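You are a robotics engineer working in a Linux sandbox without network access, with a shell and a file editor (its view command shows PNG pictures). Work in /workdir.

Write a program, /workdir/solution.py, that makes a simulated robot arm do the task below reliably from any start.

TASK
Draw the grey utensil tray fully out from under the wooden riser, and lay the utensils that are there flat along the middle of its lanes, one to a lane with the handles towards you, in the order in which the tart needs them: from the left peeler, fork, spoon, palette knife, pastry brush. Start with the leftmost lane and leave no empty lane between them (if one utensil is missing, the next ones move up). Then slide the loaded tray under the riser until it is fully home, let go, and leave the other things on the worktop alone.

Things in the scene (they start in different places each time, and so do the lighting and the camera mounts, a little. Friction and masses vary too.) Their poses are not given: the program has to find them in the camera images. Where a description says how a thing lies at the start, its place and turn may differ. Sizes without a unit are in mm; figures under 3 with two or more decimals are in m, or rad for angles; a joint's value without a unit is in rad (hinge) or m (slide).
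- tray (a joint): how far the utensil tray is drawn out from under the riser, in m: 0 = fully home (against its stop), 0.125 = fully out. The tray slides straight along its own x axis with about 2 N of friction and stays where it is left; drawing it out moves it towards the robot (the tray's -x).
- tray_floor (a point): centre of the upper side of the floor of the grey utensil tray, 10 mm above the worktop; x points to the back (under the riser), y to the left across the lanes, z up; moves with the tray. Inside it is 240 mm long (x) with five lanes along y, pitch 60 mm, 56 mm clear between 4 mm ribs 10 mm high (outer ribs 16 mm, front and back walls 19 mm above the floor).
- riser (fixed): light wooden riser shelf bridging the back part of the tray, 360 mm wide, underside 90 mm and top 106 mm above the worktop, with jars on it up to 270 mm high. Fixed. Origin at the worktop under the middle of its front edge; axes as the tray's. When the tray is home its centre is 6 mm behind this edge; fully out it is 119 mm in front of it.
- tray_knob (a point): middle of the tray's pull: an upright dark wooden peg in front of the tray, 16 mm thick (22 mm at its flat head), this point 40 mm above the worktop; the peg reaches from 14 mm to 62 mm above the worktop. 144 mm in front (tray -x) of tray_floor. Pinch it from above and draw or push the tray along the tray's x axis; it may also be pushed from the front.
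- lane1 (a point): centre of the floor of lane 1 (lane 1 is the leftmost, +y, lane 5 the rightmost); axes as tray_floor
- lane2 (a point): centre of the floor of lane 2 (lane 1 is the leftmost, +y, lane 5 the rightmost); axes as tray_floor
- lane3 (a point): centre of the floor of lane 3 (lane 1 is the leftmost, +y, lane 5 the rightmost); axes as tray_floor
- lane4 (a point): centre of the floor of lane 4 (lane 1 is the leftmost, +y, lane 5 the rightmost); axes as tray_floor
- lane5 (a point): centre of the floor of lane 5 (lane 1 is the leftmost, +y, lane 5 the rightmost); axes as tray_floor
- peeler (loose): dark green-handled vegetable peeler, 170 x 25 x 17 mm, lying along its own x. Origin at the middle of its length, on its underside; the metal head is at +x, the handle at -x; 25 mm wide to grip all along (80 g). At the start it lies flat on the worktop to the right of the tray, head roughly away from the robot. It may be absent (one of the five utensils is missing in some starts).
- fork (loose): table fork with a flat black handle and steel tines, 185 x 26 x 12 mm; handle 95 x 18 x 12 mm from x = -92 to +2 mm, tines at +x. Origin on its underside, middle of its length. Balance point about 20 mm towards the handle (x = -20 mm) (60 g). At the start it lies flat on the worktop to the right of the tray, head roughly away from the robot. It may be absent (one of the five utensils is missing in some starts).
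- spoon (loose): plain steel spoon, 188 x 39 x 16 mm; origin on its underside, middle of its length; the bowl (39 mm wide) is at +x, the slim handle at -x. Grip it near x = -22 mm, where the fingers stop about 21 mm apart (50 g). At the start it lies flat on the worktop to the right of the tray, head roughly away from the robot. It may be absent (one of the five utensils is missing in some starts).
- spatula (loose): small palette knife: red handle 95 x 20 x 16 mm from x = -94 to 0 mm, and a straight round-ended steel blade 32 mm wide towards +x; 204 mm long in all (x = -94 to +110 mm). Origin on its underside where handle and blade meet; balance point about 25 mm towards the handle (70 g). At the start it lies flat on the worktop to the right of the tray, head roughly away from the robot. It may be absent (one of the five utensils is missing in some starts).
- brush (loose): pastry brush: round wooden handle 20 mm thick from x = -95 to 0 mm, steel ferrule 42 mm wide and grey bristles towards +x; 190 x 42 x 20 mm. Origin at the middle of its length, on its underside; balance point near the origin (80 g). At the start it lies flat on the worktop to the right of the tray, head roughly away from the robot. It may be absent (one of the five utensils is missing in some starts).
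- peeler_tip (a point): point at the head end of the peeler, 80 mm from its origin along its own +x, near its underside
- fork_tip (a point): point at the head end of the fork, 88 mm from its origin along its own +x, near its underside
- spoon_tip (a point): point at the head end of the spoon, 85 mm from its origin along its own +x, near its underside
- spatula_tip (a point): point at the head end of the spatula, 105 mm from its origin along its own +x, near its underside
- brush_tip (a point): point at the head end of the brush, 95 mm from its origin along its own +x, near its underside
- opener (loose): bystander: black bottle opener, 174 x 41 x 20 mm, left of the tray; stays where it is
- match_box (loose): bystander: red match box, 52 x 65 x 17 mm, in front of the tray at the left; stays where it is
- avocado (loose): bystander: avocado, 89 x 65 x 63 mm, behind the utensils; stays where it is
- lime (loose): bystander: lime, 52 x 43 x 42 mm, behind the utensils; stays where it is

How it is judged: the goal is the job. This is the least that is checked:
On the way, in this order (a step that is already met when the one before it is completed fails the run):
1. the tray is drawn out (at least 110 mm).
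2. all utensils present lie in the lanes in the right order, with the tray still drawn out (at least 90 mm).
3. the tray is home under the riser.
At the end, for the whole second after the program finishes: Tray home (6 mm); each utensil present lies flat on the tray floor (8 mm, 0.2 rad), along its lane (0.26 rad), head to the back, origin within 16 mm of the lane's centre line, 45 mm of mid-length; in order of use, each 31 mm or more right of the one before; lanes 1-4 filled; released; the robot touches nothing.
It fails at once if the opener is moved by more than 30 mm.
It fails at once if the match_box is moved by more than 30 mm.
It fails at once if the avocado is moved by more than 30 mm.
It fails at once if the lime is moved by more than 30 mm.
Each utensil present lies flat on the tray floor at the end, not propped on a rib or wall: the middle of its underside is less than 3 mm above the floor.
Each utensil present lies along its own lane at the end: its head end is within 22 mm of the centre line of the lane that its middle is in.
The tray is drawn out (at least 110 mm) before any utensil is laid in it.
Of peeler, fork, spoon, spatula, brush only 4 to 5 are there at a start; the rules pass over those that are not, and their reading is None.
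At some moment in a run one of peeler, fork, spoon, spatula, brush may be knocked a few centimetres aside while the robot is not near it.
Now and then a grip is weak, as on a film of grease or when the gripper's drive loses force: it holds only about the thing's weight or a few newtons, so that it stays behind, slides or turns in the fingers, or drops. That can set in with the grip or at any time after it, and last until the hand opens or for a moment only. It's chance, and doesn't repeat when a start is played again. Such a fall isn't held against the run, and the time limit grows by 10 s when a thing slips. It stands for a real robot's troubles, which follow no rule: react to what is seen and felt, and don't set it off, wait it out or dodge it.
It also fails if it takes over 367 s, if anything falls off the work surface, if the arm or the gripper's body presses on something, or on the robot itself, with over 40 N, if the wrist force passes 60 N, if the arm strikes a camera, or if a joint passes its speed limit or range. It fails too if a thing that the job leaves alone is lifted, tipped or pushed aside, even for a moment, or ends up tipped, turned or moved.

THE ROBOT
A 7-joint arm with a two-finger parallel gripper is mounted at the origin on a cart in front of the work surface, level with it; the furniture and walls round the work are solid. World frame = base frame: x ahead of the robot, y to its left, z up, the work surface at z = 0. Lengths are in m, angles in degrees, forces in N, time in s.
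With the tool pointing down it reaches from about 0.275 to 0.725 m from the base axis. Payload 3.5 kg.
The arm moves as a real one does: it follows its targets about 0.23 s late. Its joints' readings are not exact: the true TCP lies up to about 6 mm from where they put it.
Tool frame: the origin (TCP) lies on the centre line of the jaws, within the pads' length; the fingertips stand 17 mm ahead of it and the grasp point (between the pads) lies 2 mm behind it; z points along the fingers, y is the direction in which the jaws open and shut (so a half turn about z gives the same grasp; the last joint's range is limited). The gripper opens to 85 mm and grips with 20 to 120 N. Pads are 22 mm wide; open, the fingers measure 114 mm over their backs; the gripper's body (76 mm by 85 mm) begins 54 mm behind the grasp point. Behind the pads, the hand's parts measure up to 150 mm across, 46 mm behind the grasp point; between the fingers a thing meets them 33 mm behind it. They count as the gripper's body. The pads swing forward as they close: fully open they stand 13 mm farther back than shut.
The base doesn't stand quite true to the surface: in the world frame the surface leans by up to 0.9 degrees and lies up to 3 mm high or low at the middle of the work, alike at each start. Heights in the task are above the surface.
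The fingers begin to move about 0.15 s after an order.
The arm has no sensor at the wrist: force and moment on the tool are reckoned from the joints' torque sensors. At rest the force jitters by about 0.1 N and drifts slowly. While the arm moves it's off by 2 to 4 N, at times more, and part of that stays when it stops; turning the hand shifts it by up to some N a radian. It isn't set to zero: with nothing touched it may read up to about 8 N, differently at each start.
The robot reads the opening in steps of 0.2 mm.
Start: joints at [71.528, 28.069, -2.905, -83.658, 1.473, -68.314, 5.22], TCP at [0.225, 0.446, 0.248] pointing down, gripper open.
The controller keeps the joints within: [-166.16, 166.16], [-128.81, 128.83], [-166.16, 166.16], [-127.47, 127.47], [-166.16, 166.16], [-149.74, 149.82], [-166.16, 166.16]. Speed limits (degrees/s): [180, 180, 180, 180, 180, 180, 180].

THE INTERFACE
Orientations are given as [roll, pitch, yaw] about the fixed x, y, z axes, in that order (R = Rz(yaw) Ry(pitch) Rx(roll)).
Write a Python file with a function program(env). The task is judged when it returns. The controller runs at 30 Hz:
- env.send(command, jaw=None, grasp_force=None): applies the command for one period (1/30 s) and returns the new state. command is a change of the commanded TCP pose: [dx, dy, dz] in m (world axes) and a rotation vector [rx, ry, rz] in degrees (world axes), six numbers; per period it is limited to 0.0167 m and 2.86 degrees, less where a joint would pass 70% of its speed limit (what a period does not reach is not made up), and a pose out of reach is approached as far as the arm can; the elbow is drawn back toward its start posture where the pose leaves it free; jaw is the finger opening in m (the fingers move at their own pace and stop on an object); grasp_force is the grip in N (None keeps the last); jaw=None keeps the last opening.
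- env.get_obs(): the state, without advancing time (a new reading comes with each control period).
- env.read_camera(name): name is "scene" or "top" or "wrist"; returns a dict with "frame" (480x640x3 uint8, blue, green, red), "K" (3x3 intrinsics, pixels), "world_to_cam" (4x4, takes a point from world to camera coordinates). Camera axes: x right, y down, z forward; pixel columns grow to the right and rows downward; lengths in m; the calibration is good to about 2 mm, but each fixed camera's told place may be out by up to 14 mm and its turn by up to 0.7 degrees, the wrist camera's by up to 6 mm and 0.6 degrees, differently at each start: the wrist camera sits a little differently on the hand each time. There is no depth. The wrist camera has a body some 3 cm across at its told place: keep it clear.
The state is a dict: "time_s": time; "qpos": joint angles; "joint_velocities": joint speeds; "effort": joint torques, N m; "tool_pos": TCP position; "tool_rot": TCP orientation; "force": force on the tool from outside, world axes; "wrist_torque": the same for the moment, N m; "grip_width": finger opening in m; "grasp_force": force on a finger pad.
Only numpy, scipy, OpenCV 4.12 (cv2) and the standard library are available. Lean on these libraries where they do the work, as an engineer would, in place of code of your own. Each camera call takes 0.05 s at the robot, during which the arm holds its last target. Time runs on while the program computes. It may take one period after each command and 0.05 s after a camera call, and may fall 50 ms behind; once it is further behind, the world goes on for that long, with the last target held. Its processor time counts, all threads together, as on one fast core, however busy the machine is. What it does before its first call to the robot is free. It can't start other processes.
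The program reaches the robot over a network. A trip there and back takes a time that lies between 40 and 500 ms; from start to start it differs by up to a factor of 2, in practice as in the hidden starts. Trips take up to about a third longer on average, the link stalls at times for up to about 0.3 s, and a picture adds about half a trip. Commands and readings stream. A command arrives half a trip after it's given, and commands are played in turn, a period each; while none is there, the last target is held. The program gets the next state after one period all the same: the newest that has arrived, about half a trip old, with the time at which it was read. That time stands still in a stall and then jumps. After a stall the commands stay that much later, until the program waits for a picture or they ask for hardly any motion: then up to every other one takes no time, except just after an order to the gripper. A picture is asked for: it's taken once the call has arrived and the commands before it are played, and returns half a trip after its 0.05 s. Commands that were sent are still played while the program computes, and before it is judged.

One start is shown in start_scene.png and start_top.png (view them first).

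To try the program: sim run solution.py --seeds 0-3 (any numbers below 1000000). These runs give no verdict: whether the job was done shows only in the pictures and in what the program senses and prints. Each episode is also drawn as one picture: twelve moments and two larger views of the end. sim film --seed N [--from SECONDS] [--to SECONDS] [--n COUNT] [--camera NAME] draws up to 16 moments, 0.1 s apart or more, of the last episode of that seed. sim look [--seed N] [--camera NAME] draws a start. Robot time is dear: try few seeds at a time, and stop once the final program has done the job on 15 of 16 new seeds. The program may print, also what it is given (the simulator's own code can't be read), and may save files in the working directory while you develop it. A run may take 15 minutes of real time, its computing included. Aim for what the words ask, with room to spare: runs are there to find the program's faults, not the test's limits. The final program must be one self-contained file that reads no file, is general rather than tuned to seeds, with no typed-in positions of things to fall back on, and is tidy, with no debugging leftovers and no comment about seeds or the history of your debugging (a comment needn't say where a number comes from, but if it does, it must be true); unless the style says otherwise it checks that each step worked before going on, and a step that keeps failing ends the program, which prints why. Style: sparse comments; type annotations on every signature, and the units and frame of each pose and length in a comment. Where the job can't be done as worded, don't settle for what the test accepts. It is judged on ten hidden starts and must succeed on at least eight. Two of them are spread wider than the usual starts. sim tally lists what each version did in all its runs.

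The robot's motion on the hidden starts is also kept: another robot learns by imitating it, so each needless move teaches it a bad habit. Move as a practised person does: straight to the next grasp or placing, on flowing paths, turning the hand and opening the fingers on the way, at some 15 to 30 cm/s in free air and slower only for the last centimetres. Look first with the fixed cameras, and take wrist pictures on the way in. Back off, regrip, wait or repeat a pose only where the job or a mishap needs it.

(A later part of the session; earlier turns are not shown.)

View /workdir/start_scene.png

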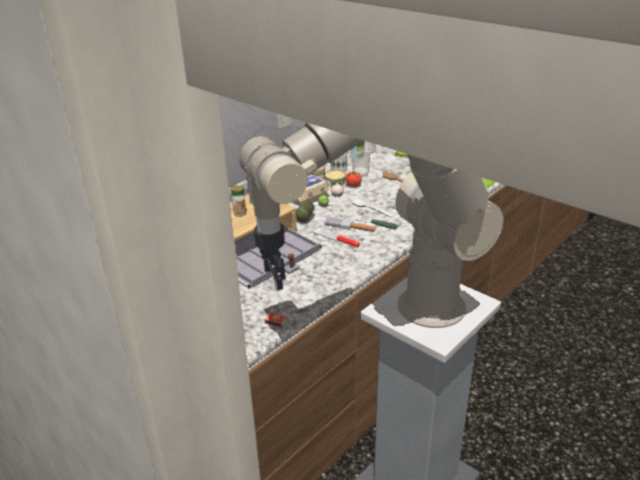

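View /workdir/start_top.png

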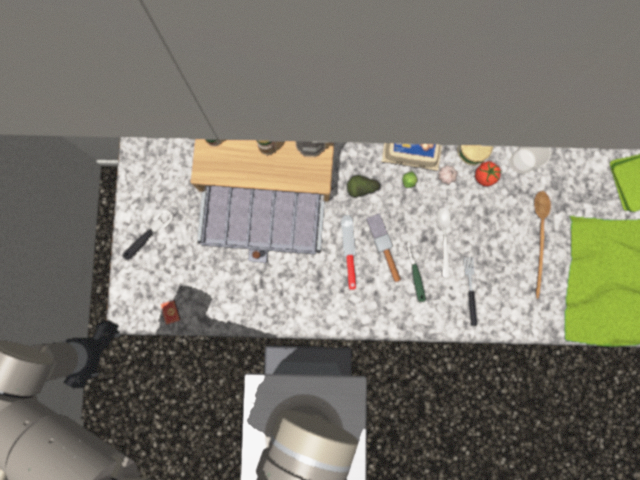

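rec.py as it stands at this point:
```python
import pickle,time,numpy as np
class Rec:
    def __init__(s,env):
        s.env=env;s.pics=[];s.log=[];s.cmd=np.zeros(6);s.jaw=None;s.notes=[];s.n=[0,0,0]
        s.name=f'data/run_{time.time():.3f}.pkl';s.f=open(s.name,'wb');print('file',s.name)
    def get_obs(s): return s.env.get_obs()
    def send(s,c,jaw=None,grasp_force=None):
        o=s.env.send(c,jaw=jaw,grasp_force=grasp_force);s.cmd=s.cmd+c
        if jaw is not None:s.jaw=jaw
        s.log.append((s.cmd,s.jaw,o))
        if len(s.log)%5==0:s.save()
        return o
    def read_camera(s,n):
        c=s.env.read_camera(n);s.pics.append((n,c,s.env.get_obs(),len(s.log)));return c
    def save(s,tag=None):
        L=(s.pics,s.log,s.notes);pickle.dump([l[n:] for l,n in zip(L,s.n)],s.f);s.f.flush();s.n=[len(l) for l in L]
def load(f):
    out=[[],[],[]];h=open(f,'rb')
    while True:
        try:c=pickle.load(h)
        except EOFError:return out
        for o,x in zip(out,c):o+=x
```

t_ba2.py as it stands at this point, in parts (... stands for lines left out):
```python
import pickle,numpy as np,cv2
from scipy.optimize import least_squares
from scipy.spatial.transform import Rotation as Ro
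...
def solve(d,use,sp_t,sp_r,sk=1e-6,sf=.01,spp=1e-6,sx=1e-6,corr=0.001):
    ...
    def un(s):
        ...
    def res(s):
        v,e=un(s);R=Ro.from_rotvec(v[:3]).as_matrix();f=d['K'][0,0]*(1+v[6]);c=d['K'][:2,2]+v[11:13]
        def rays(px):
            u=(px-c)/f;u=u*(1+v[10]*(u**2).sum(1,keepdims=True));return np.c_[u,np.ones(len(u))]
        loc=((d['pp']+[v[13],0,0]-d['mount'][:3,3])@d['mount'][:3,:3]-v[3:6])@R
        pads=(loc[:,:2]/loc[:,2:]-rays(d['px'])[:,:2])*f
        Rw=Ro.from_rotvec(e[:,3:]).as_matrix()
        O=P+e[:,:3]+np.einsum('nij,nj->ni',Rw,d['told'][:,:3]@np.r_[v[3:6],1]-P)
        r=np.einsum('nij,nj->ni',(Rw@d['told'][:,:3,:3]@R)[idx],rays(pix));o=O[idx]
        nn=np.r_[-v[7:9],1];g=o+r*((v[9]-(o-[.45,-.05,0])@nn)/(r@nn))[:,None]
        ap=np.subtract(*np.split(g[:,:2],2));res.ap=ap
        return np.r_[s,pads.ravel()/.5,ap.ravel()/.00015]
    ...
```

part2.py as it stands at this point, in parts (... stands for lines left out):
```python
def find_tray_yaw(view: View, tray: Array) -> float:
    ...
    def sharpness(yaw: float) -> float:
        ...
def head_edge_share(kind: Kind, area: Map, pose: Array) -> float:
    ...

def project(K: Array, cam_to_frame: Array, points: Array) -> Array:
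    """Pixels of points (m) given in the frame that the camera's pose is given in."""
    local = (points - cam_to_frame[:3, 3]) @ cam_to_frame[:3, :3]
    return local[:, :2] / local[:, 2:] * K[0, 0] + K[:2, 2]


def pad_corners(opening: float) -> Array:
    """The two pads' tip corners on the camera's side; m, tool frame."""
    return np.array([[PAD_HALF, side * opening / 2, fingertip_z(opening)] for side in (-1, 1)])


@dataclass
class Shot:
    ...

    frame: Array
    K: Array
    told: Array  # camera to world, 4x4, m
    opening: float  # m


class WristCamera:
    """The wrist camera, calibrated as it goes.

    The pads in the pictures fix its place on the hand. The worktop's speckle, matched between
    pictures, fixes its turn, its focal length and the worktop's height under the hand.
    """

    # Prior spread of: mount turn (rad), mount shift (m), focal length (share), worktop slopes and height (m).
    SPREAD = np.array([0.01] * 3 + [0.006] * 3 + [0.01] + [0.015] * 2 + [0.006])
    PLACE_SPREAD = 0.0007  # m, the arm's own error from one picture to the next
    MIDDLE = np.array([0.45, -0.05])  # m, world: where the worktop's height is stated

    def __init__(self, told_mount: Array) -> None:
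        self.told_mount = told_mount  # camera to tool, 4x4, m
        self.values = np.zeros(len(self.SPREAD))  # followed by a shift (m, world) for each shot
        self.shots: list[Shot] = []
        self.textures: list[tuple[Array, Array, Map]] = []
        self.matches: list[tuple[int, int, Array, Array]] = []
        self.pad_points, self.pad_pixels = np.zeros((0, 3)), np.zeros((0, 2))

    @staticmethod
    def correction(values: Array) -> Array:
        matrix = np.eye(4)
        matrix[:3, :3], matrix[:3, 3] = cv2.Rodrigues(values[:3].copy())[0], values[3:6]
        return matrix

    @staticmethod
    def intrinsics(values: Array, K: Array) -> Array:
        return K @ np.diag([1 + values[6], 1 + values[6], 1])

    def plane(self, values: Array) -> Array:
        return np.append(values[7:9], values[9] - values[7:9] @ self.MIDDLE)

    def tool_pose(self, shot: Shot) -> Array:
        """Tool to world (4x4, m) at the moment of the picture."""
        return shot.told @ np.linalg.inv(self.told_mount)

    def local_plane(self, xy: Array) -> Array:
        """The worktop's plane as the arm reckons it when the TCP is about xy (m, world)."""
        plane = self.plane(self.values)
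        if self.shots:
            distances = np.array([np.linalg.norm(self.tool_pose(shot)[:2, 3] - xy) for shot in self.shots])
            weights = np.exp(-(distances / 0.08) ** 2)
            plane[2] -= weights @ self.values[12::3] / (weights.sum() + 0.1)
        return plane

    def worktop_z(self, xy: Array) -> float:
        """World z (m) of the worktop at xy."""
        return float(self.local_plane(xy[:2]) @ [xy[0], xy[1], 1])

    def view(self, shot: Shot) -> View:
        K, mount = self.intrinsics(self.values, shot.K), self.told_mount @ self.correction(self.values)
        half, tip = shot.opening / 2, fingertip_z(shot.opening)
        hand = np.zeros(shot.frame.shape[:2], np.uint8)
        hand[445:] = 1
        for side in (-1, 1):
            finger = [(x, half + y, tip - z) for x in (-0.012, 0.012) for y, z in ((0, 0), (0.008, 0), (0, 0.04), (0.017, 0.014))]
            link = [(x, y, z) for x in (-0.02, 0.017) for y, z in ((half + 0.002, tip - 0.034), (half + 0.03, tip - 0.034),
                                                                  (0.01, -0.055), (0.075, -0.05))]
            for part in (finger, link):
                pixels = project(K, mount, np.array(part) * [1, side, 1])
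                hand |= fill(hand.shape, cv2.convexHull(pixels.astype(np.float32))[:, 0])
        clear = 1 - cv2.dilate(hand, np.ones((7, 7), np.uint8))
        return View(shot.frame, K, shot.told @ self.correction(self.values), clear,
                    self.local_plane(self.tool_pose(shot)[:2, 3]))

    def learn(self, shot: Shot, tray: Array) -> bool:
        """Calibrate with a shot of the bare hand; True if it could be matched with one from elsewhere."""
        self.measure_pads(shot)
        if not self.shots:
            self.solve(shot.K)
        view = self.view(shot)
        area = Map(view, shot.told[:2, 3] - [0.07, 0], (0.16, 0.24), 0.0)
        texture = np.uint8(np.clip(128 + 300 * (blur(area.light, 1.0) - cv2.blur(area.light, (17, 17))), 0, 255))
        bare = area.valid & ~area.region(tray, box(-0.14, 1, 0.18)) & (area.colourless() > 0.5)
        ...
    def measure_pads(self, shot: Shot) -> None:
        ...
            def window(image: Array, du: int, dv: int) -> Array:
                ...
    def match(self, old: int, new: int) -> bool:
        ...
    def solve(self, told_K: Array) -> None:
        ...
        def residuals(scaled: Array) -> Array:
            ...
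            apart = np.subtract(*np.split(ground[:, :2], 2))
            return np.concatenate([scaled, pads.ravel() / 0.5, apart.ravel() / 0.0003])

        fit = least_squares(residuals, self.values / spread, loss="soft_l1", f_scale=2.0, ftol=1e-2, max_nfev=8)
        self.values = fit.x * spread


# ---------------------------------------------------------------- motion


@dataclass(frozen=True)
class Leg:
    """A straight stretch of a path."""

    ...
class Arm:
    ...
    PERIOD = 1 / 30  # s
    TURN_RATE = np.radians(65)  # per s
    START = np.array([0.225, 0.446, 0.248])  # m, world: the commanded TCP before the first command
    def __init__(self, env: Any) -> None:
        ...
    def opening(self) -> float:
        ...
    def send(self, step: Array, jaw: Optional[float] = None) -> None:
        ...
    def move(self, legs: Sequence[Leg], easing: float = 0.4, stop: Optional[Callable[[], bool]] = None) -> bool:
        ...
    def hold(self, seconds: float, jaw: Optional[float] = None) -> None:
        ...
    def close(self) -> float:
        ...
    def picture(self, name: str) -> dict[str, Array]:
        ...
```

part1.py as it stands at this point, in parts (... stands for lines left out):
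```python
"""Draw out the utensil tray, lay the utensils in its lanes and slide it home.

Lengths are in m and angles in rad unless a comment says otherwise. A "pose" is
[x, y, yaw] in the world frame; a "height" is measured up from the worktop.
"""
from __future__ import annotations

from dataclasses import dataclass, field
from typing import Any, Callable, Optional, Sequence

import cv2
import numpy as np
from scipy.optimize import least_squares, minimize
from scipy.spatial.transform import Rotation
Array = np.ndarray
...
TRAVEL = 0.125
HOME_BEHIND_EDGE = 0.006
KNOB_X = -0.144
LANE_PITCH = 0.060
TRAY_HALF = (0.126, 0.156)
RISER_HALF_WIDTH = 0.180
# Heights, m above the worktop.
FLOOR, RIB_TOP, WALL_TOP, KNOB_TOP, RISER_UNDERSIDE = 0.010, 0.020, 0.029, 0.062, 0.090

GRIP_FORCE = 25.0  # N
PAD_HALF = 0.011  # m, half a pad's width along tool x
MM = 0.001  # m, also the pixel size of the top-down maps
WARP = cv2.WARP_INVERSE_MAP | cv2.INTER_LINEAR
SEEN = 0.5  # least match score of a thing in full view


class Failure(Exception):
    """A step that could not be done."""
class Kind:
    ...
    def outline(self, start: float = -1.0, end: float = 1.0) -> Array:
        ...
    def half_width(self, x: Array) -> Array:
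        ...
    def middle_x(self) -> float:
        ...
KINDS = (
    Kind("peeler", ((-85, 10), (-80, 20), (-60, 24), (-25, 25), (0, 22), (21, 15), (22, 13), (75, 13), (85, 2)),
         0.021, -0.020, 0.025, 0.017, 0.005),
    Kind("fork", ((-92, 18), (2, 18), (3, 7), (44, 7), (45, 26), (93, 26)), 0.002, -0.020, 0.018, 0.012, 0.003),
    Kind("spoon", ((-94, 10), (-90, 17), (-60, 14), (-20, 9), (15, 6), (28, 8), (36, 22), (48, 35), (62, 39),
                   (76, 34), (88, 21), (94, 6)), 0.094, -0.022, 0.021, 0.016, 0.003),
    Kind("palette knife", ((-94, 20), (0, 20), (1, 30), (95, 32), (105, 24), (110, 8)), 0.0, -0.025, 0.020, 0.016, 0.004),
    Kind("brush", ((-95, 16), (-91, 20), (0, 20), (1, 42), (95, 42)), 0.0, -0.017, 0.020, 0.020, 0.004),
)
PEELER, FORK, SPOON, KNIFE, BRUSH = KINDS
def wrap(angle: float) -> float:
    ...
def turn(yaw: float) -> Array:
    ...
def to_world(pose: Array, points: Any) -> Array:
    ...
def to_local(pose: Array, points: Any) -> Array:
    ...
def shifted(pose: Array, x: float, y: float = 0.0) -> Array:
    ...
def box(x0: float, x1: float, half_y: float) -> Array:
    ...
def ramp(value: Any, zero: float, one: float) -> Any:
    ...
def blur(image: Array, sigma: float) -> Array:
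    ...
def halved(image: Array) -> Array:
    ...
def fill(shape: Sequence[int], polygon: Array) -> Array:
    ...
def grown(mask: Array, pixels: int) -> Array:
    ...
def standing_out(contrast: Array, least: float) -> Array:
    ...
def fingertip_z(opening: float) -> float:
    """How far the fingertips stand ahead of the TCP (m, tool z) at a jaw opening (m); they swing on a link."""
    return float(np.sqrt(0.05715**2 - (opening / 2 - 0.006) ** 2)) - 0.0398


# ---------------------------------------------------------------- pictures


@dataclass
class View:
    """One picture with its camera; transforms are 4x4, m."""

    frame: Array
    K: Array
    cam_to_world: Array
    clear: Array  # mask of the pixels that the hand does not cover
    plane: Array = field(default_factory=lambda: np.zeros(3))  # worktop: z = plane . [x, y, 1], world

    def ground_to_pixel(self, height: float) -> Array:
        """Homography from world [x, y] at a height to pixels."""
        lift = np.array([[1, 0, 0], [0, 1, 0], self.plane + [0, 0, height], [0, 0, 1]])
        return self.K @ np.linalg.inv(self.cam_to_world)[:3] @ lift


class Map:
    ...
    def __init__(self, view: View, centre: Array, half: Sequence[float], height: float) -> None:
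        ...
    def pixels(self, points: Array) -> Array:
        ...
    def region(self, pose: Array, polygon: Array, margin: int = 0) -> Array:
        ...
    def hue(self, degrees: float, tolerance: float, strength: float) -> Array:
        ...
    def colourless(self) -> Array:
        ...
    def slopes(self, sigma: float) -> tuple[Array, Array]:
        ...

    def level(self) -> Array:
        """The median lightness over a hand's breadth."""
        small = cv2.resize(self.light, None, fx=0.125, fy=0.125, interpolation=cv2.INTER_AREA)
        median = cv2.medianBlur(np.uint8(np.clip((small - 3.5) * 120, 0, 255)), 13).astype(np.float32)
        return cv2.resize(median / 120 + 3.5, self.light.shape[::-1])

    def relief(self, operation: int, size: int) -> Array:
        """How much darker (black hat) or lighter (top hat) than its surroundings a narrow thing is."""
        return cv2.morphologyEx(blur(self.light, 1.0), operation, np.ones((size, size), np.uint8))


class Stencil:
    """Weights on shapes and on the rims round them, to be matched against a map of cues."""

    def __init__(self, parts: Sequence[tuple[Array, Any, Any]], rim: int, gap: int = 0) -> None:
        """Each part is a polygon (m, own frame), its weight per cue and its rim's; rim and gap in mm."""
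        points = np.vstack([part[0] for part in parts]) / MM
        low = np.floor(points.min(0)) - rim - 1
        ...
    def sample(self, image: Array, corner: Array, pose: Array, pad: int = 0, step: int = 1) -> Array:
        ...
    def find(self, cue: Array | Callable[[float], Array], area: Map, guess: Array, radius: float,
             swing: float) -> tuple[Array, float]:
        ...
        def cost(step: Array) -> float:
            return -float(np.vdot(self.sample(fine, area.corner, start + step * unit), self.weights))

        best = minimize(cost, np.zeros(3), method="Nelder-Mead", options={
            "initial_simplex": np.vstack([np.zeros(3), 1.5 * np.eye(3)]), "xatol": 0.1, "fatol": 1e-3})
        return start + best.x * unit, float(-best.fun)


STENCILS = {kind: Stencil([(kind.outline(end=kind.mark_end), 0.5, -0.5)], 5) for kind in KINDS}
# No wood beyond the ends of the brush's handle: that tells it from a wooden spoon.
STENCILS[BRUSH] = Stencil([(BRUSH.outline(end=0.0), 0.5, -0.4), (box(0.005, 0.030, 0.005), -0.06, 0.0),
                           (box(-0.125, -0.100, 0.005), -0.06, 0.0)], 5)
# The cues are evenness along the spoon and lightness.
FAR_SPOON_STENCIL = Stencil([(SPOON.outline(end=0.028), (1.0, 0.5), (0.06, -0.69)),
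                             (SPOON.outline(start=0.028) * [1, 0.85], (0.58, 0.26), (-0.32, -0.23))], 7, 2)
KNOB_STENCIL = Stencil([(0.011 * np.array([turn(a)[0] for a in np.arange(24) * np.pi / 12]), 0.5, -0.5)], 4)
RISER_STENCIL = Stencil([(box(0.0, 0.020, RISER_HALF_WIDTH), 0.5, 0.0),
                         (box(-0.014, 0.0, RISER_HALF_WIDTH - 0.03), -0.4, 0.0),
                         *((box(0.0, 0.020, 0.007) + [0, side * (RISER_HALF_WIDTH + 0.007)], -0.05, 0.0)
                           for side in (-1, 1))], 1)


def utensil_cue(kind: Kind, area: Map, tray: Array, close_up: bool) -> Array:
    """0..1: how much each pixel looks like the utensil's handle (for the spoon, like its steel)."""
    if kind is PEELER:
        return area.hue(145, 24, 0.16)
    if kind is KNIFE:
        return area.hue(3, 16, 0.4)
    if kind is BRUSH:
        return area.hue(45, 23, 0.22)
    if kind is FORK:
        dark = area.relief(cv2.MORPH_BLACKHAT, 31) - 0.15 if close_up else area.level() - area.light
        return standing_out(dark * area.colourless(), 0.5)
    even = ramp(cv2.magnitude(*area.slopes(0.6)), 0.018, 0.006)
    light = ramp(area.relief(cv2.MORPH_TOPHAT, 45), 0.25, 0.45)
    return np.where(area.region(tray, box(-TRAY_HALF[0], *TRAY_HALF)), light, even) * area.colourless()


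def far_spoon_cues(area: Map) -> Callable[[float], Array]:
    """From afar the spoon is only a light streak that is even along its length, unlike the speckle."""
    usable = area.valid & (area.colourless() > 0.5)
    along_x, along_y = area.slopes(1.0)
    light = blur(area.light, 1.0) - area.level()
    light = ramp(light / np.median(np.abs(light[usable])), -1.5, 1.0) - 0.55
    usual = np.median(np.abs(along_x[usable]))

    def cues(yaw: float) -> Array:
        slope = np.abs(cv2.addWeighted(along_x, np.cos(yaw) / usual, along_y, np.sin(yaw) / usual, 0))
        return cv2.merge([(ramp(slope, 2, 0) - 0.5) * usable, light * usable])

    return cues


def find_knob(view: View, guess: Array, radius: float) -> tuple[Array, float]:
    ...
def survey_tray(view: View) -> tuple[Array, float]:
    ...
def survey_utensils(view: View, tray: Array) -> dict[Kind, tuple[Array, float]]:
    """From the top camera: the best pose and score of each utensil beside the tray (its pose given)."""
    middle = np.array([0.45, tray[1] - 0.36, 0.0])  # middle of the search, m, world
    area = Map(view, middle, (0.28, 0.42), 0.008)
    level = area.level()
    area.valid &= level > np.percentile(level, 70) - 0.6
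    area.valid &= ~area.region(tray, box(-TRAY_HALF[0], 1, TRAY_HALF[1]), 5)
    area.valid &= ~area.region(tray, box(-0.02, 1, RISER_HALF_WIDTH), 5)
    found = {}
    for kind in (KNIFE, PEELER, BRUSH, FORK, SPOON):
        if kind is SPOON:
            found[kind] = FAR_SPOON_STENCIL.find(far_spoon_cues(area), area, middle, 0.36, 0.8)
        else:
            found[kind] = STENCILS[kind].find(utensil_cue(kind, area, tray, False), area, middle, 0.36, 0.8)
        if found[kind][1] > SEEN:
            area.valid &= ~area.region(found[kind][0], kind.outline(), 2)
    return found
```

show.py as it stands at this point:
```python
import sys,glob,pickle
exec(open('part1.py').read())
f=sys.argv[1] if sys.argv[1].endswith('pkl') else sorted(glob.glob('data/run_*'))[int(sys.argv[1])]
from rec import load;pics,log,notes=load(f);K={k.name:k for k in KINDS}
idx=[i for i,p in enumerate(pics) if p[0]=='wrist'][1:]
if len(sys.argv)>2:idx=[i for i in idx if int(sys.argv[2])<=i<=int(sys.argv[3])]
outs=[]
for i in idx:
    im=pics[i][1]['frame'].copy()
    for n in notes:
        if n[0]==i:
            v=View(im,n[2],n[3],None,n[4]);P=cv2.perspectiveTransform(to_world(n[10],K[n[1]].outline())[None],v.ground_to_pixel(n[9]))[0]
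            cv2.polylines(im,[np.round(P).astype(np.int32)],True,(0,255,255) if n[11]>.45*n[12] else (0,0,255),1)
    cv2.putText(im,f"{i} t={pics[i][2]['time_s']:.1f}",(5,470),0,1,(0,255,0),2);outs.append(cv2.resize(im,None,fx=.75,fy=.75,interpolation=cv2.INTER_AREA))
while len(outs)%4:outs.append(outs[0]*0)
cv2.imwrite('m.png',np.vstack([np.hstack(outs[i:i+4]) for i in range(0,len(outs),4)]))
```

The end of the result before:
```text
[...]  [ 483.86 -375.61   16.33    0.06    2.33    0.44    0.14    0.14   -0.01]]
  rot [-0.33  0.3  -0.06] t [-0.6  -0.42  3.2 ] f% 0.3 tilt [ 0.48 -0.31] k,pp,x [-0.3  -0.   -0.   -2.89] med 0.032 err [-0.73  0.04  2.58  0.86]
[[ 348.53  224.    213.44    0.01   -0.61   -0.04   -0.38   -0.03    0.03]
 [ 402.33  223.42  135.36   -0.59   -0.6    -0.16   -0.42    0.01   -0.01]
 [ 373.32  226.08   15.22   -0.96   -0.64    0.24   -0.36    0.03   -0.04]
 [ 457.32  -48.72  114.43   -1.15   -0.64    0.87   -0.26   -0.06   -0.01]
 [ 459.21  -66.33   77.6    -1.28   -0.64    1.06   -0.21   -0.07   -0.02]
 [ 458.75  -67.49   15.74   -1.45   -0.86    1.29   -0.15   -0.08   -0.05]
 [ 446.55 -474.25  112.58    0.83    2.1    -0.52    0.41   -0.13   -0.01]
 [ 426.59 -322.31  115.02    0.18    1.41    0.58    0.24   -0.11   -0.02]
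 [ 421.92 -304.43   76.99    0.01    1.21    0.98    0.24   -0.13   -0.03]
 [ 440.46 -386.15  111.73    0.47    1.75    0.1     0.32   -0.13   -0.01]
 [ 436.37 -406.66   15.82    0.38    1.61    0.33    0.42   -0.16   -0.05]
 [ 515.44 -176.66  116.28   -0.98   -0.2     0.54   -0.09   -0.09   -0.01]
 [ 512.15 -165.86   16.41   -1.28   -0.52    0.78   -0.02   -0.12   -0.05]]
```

```bash
cd /workdir; export OPENBLAS_NUM_THREADS=1; cat > t_ba3.py <<'E'
import pickle,numpy as np,cv2
from scipy.optimize import least_squares
from scipy.spatial.transform import Rotation as Ro
np.set_printoptions(precision=2,suppress=True,linewidth=220)
D=pickle.load(open('ba.pkl','rb'))
def solve(d,use,st,sr,sg,sgr,f0=0,sf=.01,sz=.006,stilt=.015):
    M=[m for m in d['matches'] if m[0] in use and m[1] in use]
    idx=np.array([[m[e] for m in M for _ in m[2]] for e in (0,1)],int).ravel();pix=np.vstack([m[e] for e in (2,3) for m in M])
    spread=np.r_[[.01]*3,[.006]*3,sf,[stilt]*2,sz,[st]*3,[sr]*3,([sg]*3+[sgr]*3)*2]
    tool=d['told']@np.linalg.inv(d['mount']);P=tool[:,:3,3]
    def err(v,P):
        B=np.c_[np.ones(len(P)),np.hypot(P[:,0],P[:,1])-.5,P[:,2]-.02];e=B@v[10:].reshape(3,6)
        R=Ro.from_euler('z',np.arctan2(P[:,1],P[:,0])[:,None]);return R.apply(e[:,:3]),R.apply(e[:,3:])
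    def res(s):
        v=s*spread;et,er=err(v,P);R=Ro.from_rotvec(v[:3]).as_matrix();f=d['K'][0,0]*(1+f0+v[6]);c=d['K'][:2,2]
        rays=lambda px:np.c_[(px-c)/f,np.ones(len(px))]
        loc=((d['pp']-d['mount'][:3,3])@d['mount'][:3,:3]-v[3:6])@R
        pads=(loc[:,:2]/loc[:,2:]-rays(d['px'])[:,:2])*f
        Rw=Ro.from_rotvec(er).as_matrix()
        O=P+et+np.einsum('nij,nj->ni',Rw,d['told'][:,:3]@np.r_[v[3:6],1]-P)
        r=np.einsum('nij,nj->ni',(Rw@d['told'][:,:3,:3]@R)[idx],rays(pix));o=O[idx]
        nn=np.r_[-v[7:9],1];g=o+r*((v[9]-(o-[.45,-.05,0])@nn)/(r@nn))[:,None]
        ap=np.subtract(*np.split(g[:,:2],2));res.ap=ap
        return np.r_[s,pads.ravel()/.5,ap.ravel()/.0002]
    r=least_squares(res,np.zeros(len(spread)),loss='soft_l1',f_scale=2);res(r.x);v=r.x*spread
    return v,np.median(abs(res.ap))*1e3,lambda p:v[9]+v[7:9]@(p[:2]-[.45,-.05])-err(v,p[None])[0][0,2]
for kw in (dict(st=.004,sr=.008,sg=1e-6,sgr=1e-6),dict(st=.004,sr=.008,sg=.008,sgr=.01),dict(st=.004,sr=.008,sg=.008,sgr=.01,f0=.005,sf=.001),dict(st=.004,sr=.008,sg=.004,sgr=.005,sz=.003)):
    print(kw)
    for d,t,q in D:
        T=[x[0] for x in t]
        on=[(solve(d,[j for j in range(i) if j not in T],**kw)[2](p)-z)*1e3 for i,p,z in t]
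        v,m,h=solve(d,range(99),**kw)
        print('  online',np.array(on),'all',np.array([(h(p)-z)*1e3 for i,p,z in t]),'f%',round(v[6]*100,2),'med',round(m,3),'t',v[3:6]*1e3,'tilt',np.degrees(v[7:9]),v[10:13]*1e3,np.degrees(v[13:16]))
A=np.array([[*p[:2],z] for d,t,q in D for i,p,z in t]);X=np.c_[A[:,:2]-[.45,0],np.ones(len(A))];w=np.linalg.lstsq(X,A[:,2])[0];print(w*1e3,(X@w-A[:,2])*1e3)
E
python3 t_ba3.py
```

```text
{'st': 0.004, 'sr': 0.008, 'sg': 1e-06, 'sgr': 1e-06}
  online [-2.39 -2.03 -1.13 -2.82] all [-3.24 -3.21 -3.07 -3.64] f% 0.34 med 0.217 t [ 0.26 -6.13  0.13] tilt [0.78 0.03] [-3.56 -1.74  0.67] [-0.05  0.19 -0.01]
  online [-0.82 -1.46 -0.42 -0.33] all [-0.82 -0.64 -0.21 -0.31] f% 0.47 med 0.08 t [ 0.39  0.93 -4.46] tilt [ 0.72 -0.05] [-5.79  0.77 -0.15] [-0.15  0.3   0.16]
  online [-0.98 -0.67 -1.09 -0.28] all [-1.12  0.33  0.43  0.75] f% 0.81 med 0.049 t [-0.66 -1.46  1.69] tilt [ 0.99 -0.1 ] [-9.12  2.32 -0.31] [-0.11  0.36  0.32]
{'st': 0.004, 'sr': 0.008, 'sg': 0.008, 'sgr': 0.01}
  online [-2.2  -3.4  -0.34  0.91] all [-2.93 -2.82 -2.76 -3.25] f% 0.65 med 0.155 t [-0.23 -7.12 -1.98] tilt [0.84 0.03] [-0.15 -0.25  0.57] [-0.09  0.05  0.17]
  online [-0.67 -1.23 -0.77 -0.68] all [-0.4  -0.55 -0.19 -0.37] f% 0.05 med 0.069 t [ 0.04  0.51 -3.75] tilt [0.56 0.01] [-6.16  0.18 -0.23] [0.03 0.33 0.06]
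  online [-0.79 -0.67 -1.9  -1.2 ] all [-2.16 -1.54 -0.59 -1.19] f% -0.21 med 0.038 t [-0.43 -1.88  3.06] tilt [ 0.46 -0.05] [-2.41 -0.    0.17] [-0.07  0.5   0.05]
{'st': 0.004, 'sr': 0.008, 'sg': 0.008, 'sgr': 0.01, 'f0': 0.005, 'sf': 0.001}
  online [-2.21 -2.71 -1.68 -1.16] all [-2.89 -2.83 -2.76 -3.25] f% 0.03 med 0.154 t [-0.23 -7.13 -1.81] tilt [0.82 0.04] [-0.1  -0.24  0.57] [-0.09  0.06  0.17]
  online [-0.93 -0.55 -0.57 -0.3 ] all [-0.31 -0.27  0.09 -0.03] f% -0.03 med 0.068 t [-0.01  0.58 -4.38] tilt [ 0.63 -0.02] [-7.21  0.21 -0.29] [0.   0.32 0.08]
  online [-0.83 -0.37 -1.51 -1.02] all [-2.25 -1.33 -0.39 -0.9 ] f% -0.01 med 0.038 t [-0.45 -1.77  2.06] tilt [ 0.58 -0.08] [-3.59 -0.08  0.13] [-0.12  0.5   0.05]
{'st': 0.004, 'sr': 0.008, 'sg': 0.004, 'sgr': 0.005, 'sz': 0.003}
  online [-2.27 -2.65 -0.69 -0.26] all [-2.8  -2.75 -2.71 -3.15] f% 0.53 med 0.156 t [-0.2  -7.11 -1.66] tilt [0.79 0.05] [-0.81  0.71  1.13] [-0.08  0.08  0.28]
  online [-0.79 -1.4  -0.68 -0.6 ] all [-0.55 -0.82 -0.38 -0.61] f% -0.07 med 0.07 t [ 0.27  0.67 -3.63] tilt [0.55 0.01] [-5.17  0.34 -0.38] [-0.07  0.39  0.09]
  online [-0.93 -0.75 -1.64 -0.83] all [-1.91 -1.   -0.24 -0.61] f% -0.06 med 0.037 t [-0.51 -1.77  2.86] tilt [ 0.61 -0.07] [-4.53  0.73  0.06] [-0.1   0.41  0.15]
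[ 8.82 -0.33  0.99] [-0.02  0.09  0.33 -0.14 -0.27 -0.17 -0.03 -0.08 -0.09  0.24  0.07  0.07]
```

```bash
cd /workdir; cat > probe2.py <<'E'
import numpy as np,pickle
def program(env):
    P=[]
    def go(d,r,n):
        s=np.linspace(0,1,n+1);s=s*s*(3-2*s)
        for k in np.diff(s):env.send(np.r_[np.array(d)*k,np.array(r)*k])
    def pic(n):
        go([0]*3,[0]*3,12);P.append((env.read_camera(n),env.get_obs()))
    go([.225,-.646,-.13],[0,0,-63.25],100);pic('top');pic('scene')
    go([0,0,.3],[0,-95,0],100);pic('wrist')
    go([0,0,.1],[0,0,0],25);pic('wrist')
    pickle.dump(P,open('p2.pkl','wb'))
E
sim run probe2.py --seeds 2; python3 -c "
import pickle,cv2,numpy as np
np.set_printoptions(precision=3,suppress=True)
P=pickle.load(open('p2.pkl','rb'))
for c,o in P:print(np.linalg.inv(c['world_to_cam'])[:3],o['tool_pos'],o['qpos'])
I=[p[0]['frame'] for p in P];cv2.imwrite('m.png',np.vstack([np.hstack(I[:2]),np.hstack(I[2:])]))"
```

View /workdir/m.png

```text
seed 2: ran (11.48 s)
  peaks (forces smoothed over 0.04 s; joint_speed as a share of its limit): {'wrist_N': 0.84, 'joint_speed': 0.57}
seed 2 drawn, picture: /workdir/pics/film_9_2.png
1 run
[[-0.03  -0.991  0.128  0.316]
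 [-0.999  0.031  0.005 -0.021]
 [-0.009 -0.128 -0.992  1.461]] [ 0.451 -0.199  0.118] [ -9.595  40.667 -12.343 -90.384  10.457 -50.126 -25.788]
[[-0.73  -0.349  0.588 -0.79 ]
 [-0.684  0.384 -0.62   1.326]
 [-0.009 -0.855 -0.519  1.158]] [ 0.45  -0.2    0.118] [-10.214  40.148 -11.361 -90.938   9.563 -49.872 -25.094]
[[-0.    -0.174  0.985  0.32 ]
 [-1.     0.001 -0.    -0.184]
 [-0.001 -0.985 -0.174  0.472]] [ 0.45  -0.2    0.419] [ -48.763   34.31   -29.782 -127.183  113.323 -102.848 -153.552]
[[-0.    -0.174  0.985  0.32 ]
 [-1.     0.004  0.    -0.184]
 [-0.004 -0.985 -0.174  0.571]] [ 0.45  -0.2    0.517] [ -39.679   14.886  -34.915 -119.434  110.857  -86.623 -131.704]
```

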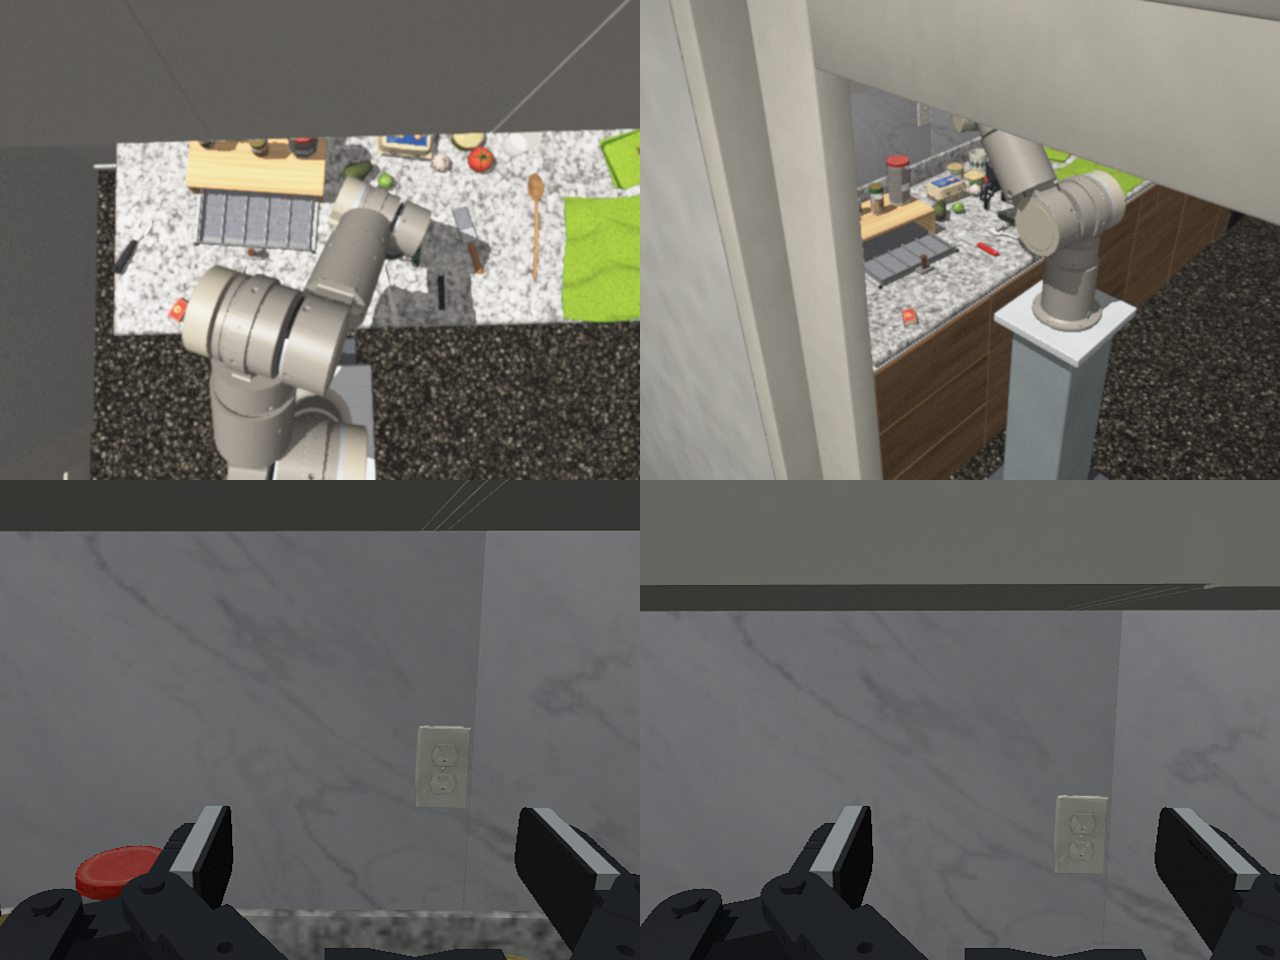

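```bash
cd /workdir; export OPENBLAS_NUM_THREADS=1; cp part2.py old_part2.py; python3 - <<'E'
s=open('part2.py').read()
a=s.index('def pad_corners');b=s.index('# ---------------------------------------------------------------- motion')
s=s[:a]+'''class WristCamera:
    """The wrist camera; where it really sits on the hand is found from the pads in its pictures."""

    def __init__(self, told_mount: Array) -> None:
        self.told_mount = told_mount  # camera to tool, 4x4, m
        self.mount = told_mount
        self.pad_points, self.pad_pixels = np.zeros((0, 3)), np.zeros((0, 2))  # m, tool frame; pixels

    def view(self, picture: dict[str, Array], opening: float) -> View:
        """The view of a picture taken at a jaw opening (m), the fingers and their links masked out."""
        half, tip = opening / 2, fingertip_z(opening)
        finger = [(x, half + y, tip - z) for x in (-0.011, 0.011) for y, z in ((0, 0), (0.008, 0), (0, 0.04), (0.016, 0.014))]
        link = [(x, y, z) for x in (-0.02, 0.012)
                for y, z in ((half + 0.004, tip - 0.036), (half + 0.03, tip - 0.036), (0.015, -0.055), (0.075, -0.05))]
        hand = np.zeros(picture["frame"].shape[:2], np.uint8)
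        hand[440:] = 1
        for part in (finger, link):
            for side in (-1, 1):
                pixels = project(picture["K"], self.mount, np.array(part) * [1, side, 1])
                hand |= fill(hand.shape, cv2.convexHull(pixels.astype(np.float32))[:, 0])
        return View(picture["frame"], picture["K"], self.tool_pose(picture) @ self.mount, 1 - grown(hand, 2))

    def tool_pose(self, picture: dict[str, Array]) -> Array:
        """Tool to world (4x4, m) at the moment of the picture."""
        return np.linalg.inv(self.told_mount @ picture["world_to_cam"])

    def calibrate(self, picture: dict[str, Array], opening: float) -> None:
        """Refine the mount with a picture of the empty hand at a jaw opening (m)."""
        points = np.array([[PAD_CORNER_X, side * opening / 2, fingertip_z(opening)] for side in (-1, 1)])
        pixels = [self.find_pad(picture, point) for point in points]
        if any(pixel is None for pixel in pixels):
            return
        self.pad_points, self.pad_pixels = np.vstack([self.pad_points, points]), np.vstack([self.pad_pixels, pixels])

        def mount(error: Array) -> Array:
            """The mount for an error of shift and roll, each as a share of its usual size."""
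            change = np.eye(4)
            change[:3, 3], change[:2, :2] = 0.005 * error[:3], turn(0.01 * error[3])
            return self.told_mount @ change

        def residuals(error: Array) -> Array:
            return np.append(error, 2 * (project(picture["K"], mount(error), self.pad_points) - self.pad_pixels))

        self.mount = mount(least_squares(residuals, np.zeros(4), loss="soft_l1", ftol=1e-3).x)

    def find_pad(self, picture: dict[str, Array], corner: Array) -> Optional[Array]:
        """Pixel of a pad's tip corner (m, tool frame): where its long edge meets its end, dark on light."""
        light = np.log(cv2.cvtColor(picture["frame"], cv2.COLOR_BGR2GRAY).astype(np.float32) + 10)
        right, down = cv2.Sobel(light, -1, 1, 0, ksize=1), cv2.Sobel(light, -1, 0, 1, ksize=1)
        near, far = project(picture["K"], self.mount, np.array([corner, corner * [-1, 1, 1]]))
        side, lean = int(np.sign(corner[1])), (far[0] - near[0]) / (far[1] - near[1])
        reach = 10 if len(self.pad_points) > 2 else 38  # pixels
        left, top = np.round(near).astype(int) - reach

        def window(image: Array, du: int, dv: int) -> Array:
            return image[top + dv:, left + du:][:2 * reach + 1, :2 * reach + 1]

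        edge = -side * np.mean([window(right, round(k * lean), k) for k in range(6, 40)], axis=0)
        end = -np.mean([window(down, side * k, 0) for k in range(2, 8)], axis=0)
        both = np.minimum(edge, end) + 0.3 * (edge + end)
        row, column = np.array(np.unravel_index(both[1:-1, 1:-1].argmax(), (2 * reach - 1,) * 2)) + 1
        if min(edge[row, column], end[row, column]) < 0.25:
            return None
        triples = np.array([edge[row, column - 1:column + 2], end[row - 1:row + 2, column]])
        peak = (triples @ [0.5, 0, -0.5]) / np.minimum(triples @ [1, -2, 1], -1e-3)
        return [left + column, top + row] + np.clip(peak, -1, 1)


'''+s[b:]
open('part2.py','w').write(s)
s=open('part1.py').read()
s=s.replace('''PAD_HALF = 0.011  # m, half a pad's width along tool x
''','''PAD_CORNER_X = 0.0095  # m, tool x of a pad's rounded tip corner
# The worktop's lean, the same at each start: z = WORKTOP . [x, y, 1], m, world; measured by touch.
WORKTOP = np.array([0.0088, -0.0003, -0.0030])
''')
s=s.replace('''    plane: Array = field(default_factory=lambda: np.zeros(3))  # worktop: z = plane . [x, y, 1], world
''','').replace('self.plane +','WORKTOP +').replace('dataclass, field','dataclass')
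s=s.replace('''        return cv2.morphologyEx(blur(self.light, 1.0), operation, np.ones((size, size), np.uint8))''','''        filler = 9 if operation == cv2.MORPH_TOPHAT else 0
        light = blur(self.light, 0.8)
        kernel = np.ones((size, size), np.uint8)
        return cv2.morphologyEx(blur(self.light, 1.0), operation, kernel)''')
a=s.index('    def relief');b=s.index('class Stencil')
s=s[:a]+'''    def relief(self, sign: int, size: int) -> Array:
        """How much lighter (sign 1) or darker (-1) than its surroundings a thing under size mm across is."""
        light = sign * blur(self.light, 0.8)
        kernel = np.ones((size, size), np.uint8)
        return light - cv2.dilate(cv2.erode(np.where(self.valid, light, 9), kernel), kernel).clip(None, 9)


'''+s[b:]
a=s.index('def utensil_cue');b=s.index('def far_spoon_cues')
s=s[:a]+'''def handle_cue(kind: Kind, area: Map, close_up: bool) -> Array:
    """0..1: how much each pixel looks like the utensil's coloured or black handle."""
    if kind is FORK:
        dark = area.relief(-1, 31) - 0.15 if close_up else area.level() - area.light
        return standing_out(dark * area.colourless() * area.valid, 0.5)
    return area.hue(*{PEELER: (145, 24, 0.16), KNIFE: (3, 16, 0.4), BRUSH: (45, 23, 0.22)}[kind])


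def near_spoon_cues(area: Map, in_tray: Array) -> Callable[[float], Array]:
    """From near, the spoon is even along its length, has sharp sides and is lighter than the tray."""
    along_x, along_y = area.slopes(0.6)
    usable = cv2.erode(area.valid.astype(np.uint8), np.ones((3, 3), np.uint8)).astype(np.float32)
    light = (ramp(area.relief(1, 45), 0.2, 0.5) * area.colourless() - 0.5) * in_tray * usable
    colourless = area.colourless()

    def cues(yaw: float) -> Array:
        c, s = np.cos(yaw), np.sin(yaw)
        along, across = (np.abs(cv2.addWeighted(along_x, a, along_y, b, 0)) for a, b in ((c, s), (-s, c)))
        return cv2.merge([(ramp(along, 0.02, 0.004) * colourless - 0.35) * usable, (ramp(across, 0.03, 0.08) - 0.25) * usable, light])

    return cues


'''+s[b:]
s=s.replace('utensil_cue(kind, area, tray, False)','handle_cue(kind, area, False)')
s=s.replace('''# The cues are evenness along the spoon and lightness.''','''# The cues are evenness along the spoon, sharpness across it and lightness.
STENCILS[SPOON] = Stencil([(narrowed(SPOON.outline(end=0.028), 0.0015), (0.5, -0.1, 0.15), (0.0, 0.35, 0.0)),
                           (narrowed(SPOON.outline(start=0.028), 0.0015), (0.25, -0.25, 0.25), (0.0, 0.25, 0.0))], 3)
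# The cues are evenness along the spoon and lightness.''')
s=s.replace('''def ramp(''','''def narrowed(outline: Array, by: float) -> Array:
    return outline - np.sign(outline) * [0, by]


def ramp(''')
open('part1.py','w').write(s)
E
cat > t_ws.py <<'E'
import sys,glob,pickle,time
exec(open('part1.py').read()+open('part2.py').read())
from rec import load
np.set_printoptions(precision=2,suppress=True,linewidth=220)
outs=[]
for f in sorted(glob.glob('data/run_*'))[:3]:
    pics,log,notes=load(f)
    o=pics[0][2];T=np.eye(4);T[:3,:3]=Rotation.from_euler('xyz',o['tool_rot'],degrees=True).as_matrix();T[:3,3]=o['tool_pos']
    W=WristCamera(np.linalg.inv(pics[0][1]['world_to_cam']@T))
    for n in notes:
        if n[0]<0:continue
        c=pics[n[0]][1];w=pics[n[0]][2]['grip_width'];W.calibrate(c,w);v=W.view(c,w);g=n[6];tray=n[13]
        t=time.process_time()
        a=Map(v,g,(.2,.2),.008);cue=near_spoon_cues(a,a.region(tray,box(-.126,.126,.156)))
        p,s=STENCILS[SPOON].find(cue,a,g,.12,np.pi);t=time.process_time()-t
        line=f'{n[1]} best {s:.2f} {to_local(g,p[:2])*1e3} {np.degrees(wrap(p[2]-g[2])):.1f} t {t:.2f}'
        if n[1]=='spoon':
            a.valid&=~a.region(p,SPOON.outline(),1);cue=near_spoon_cues(a,a.region(tray,box(-.126,.126,.156)))
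            line+=f' second {STENCILS[SPOON].find(cue,a,g,.12,np.pi)[1]:.2f}'
        if n[1]=='fork':line+=f' fork {STENCILS[FORK].find(handle_cue(FORK,a,True),a,g,.04,.3)[1]:.2f}'
        print(line,(W.mount-W.told_mount)[:3,3]*1e3)
        im=c['frame'].copy();im[v.clear==0,0]|=96
        P=cv2.perspectiveTransform(to_world(p,SPOON.outline())[None],v.ground_to_pixel(.008))[0];cv2.polylines(im,[np.round(P).astype(np.int32)],True,(0,255,255),1)
        cv2.putText(im,f'{s:.2f}',(5,470),0,1,(0,255,0),2);outs.append(cv2.resize(im,None,fx=.6,fy=.6,interpolation=cv2.INTER_AREA))
cv2.imwrite('m.png',np.vstack([np.hstack(outs[i:i+5]) for i in range(0,20,5)]))
E
python3 t_ws.py
```

View /workdir/m.png

```text
peeler best 0.15 [11.31 88.94] -8.0 t 1.92 [ 4.75 -0.52  0.35]
peeler best 0.12 [-14.51  19.72] -0.3 t 1.58 [ 4.78 -0.59  0.28]
fork best 0.24 [41.01 -6.71] -2.6 t 1.54 fork 0.84 [ 4.8  -0.6   0.22]
spoon best 0.58 [ 0.41 -2.45] 0.3 t 1.59 second 0.20 [ 4.81 -0.62  0.2 ]
spoon best 0.51 [-0.17 -2.92] 0.1 t 1.57 second 0.13 [ 4.81 -0.62  0.18]
palette knife best 0.32 [ 92.72 -13.77] -3.9 t 1.75 [ 4.81 -0.63  0.17]
brush best 0.19 [-10.6   62.17] -71.4 t 1.51 [ 4.81 -0.63  0.17]
peeler best 0.14 [-25.94 -62.73] -27.6 t 1.76 [-1.02  0.42 -3.5 ]
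peeler best 0.17 [-32.07 -74.69] -47.3 t 1.61 [-0.97  0.46 -3.59]
fork best 0.34 [ 12.49 -10.12] 0.2 t 2.02 fork 0.87 [-0.94  0.45 -3.66]
spoon best 0.51 [-2.26 -7.65] 0.4 t 2.21 second 0.18 [-0.93  0.46 -3.68]
spoon best 0.50 [-2.95  1.26] -0.3 t 1.95 second 0.17 [-0.92  0.46 -3.7 ]
palette knife best 0.36 [76.13 59.47] -10.6 t 1.67 [-0.91  0.46 -3.71]
brush best 0.33 [33.91 65.98] -1.8 t 1.82 [-0.91  0.46 -3.72]
peeler best 0.33 [ -6.56 122.8 ] 175.2 t 1.50 [0.14 0.23 3.2 ]
peeler best 0.30 [ -9.47 124.52] 177.6 t 1.59 [0.14 0.23 3.23]
fork best 0.29 [-32.46  -4.18] 0.6 t 1.45 fork 0.84 [0.12 0.25 3.27]
spoon best 0.43 [-7.97 -3.13] 0.7 t 1.59 second 0.31 [0.11 0.25 3.3 ]
spoon best 0.50 [-0.72 -1.08] -0.0 t 1.59 second 0.24 [0.1  0.26 3.31]
palette knife best 0.42 [ 15.97 -86.71] 10.0 t 1.77 [0.1  0.26 3.32]
brush best 0.20 [-11.36 -91.77] 48.8 t 1.76 [0.09 0.26 3.33]
```

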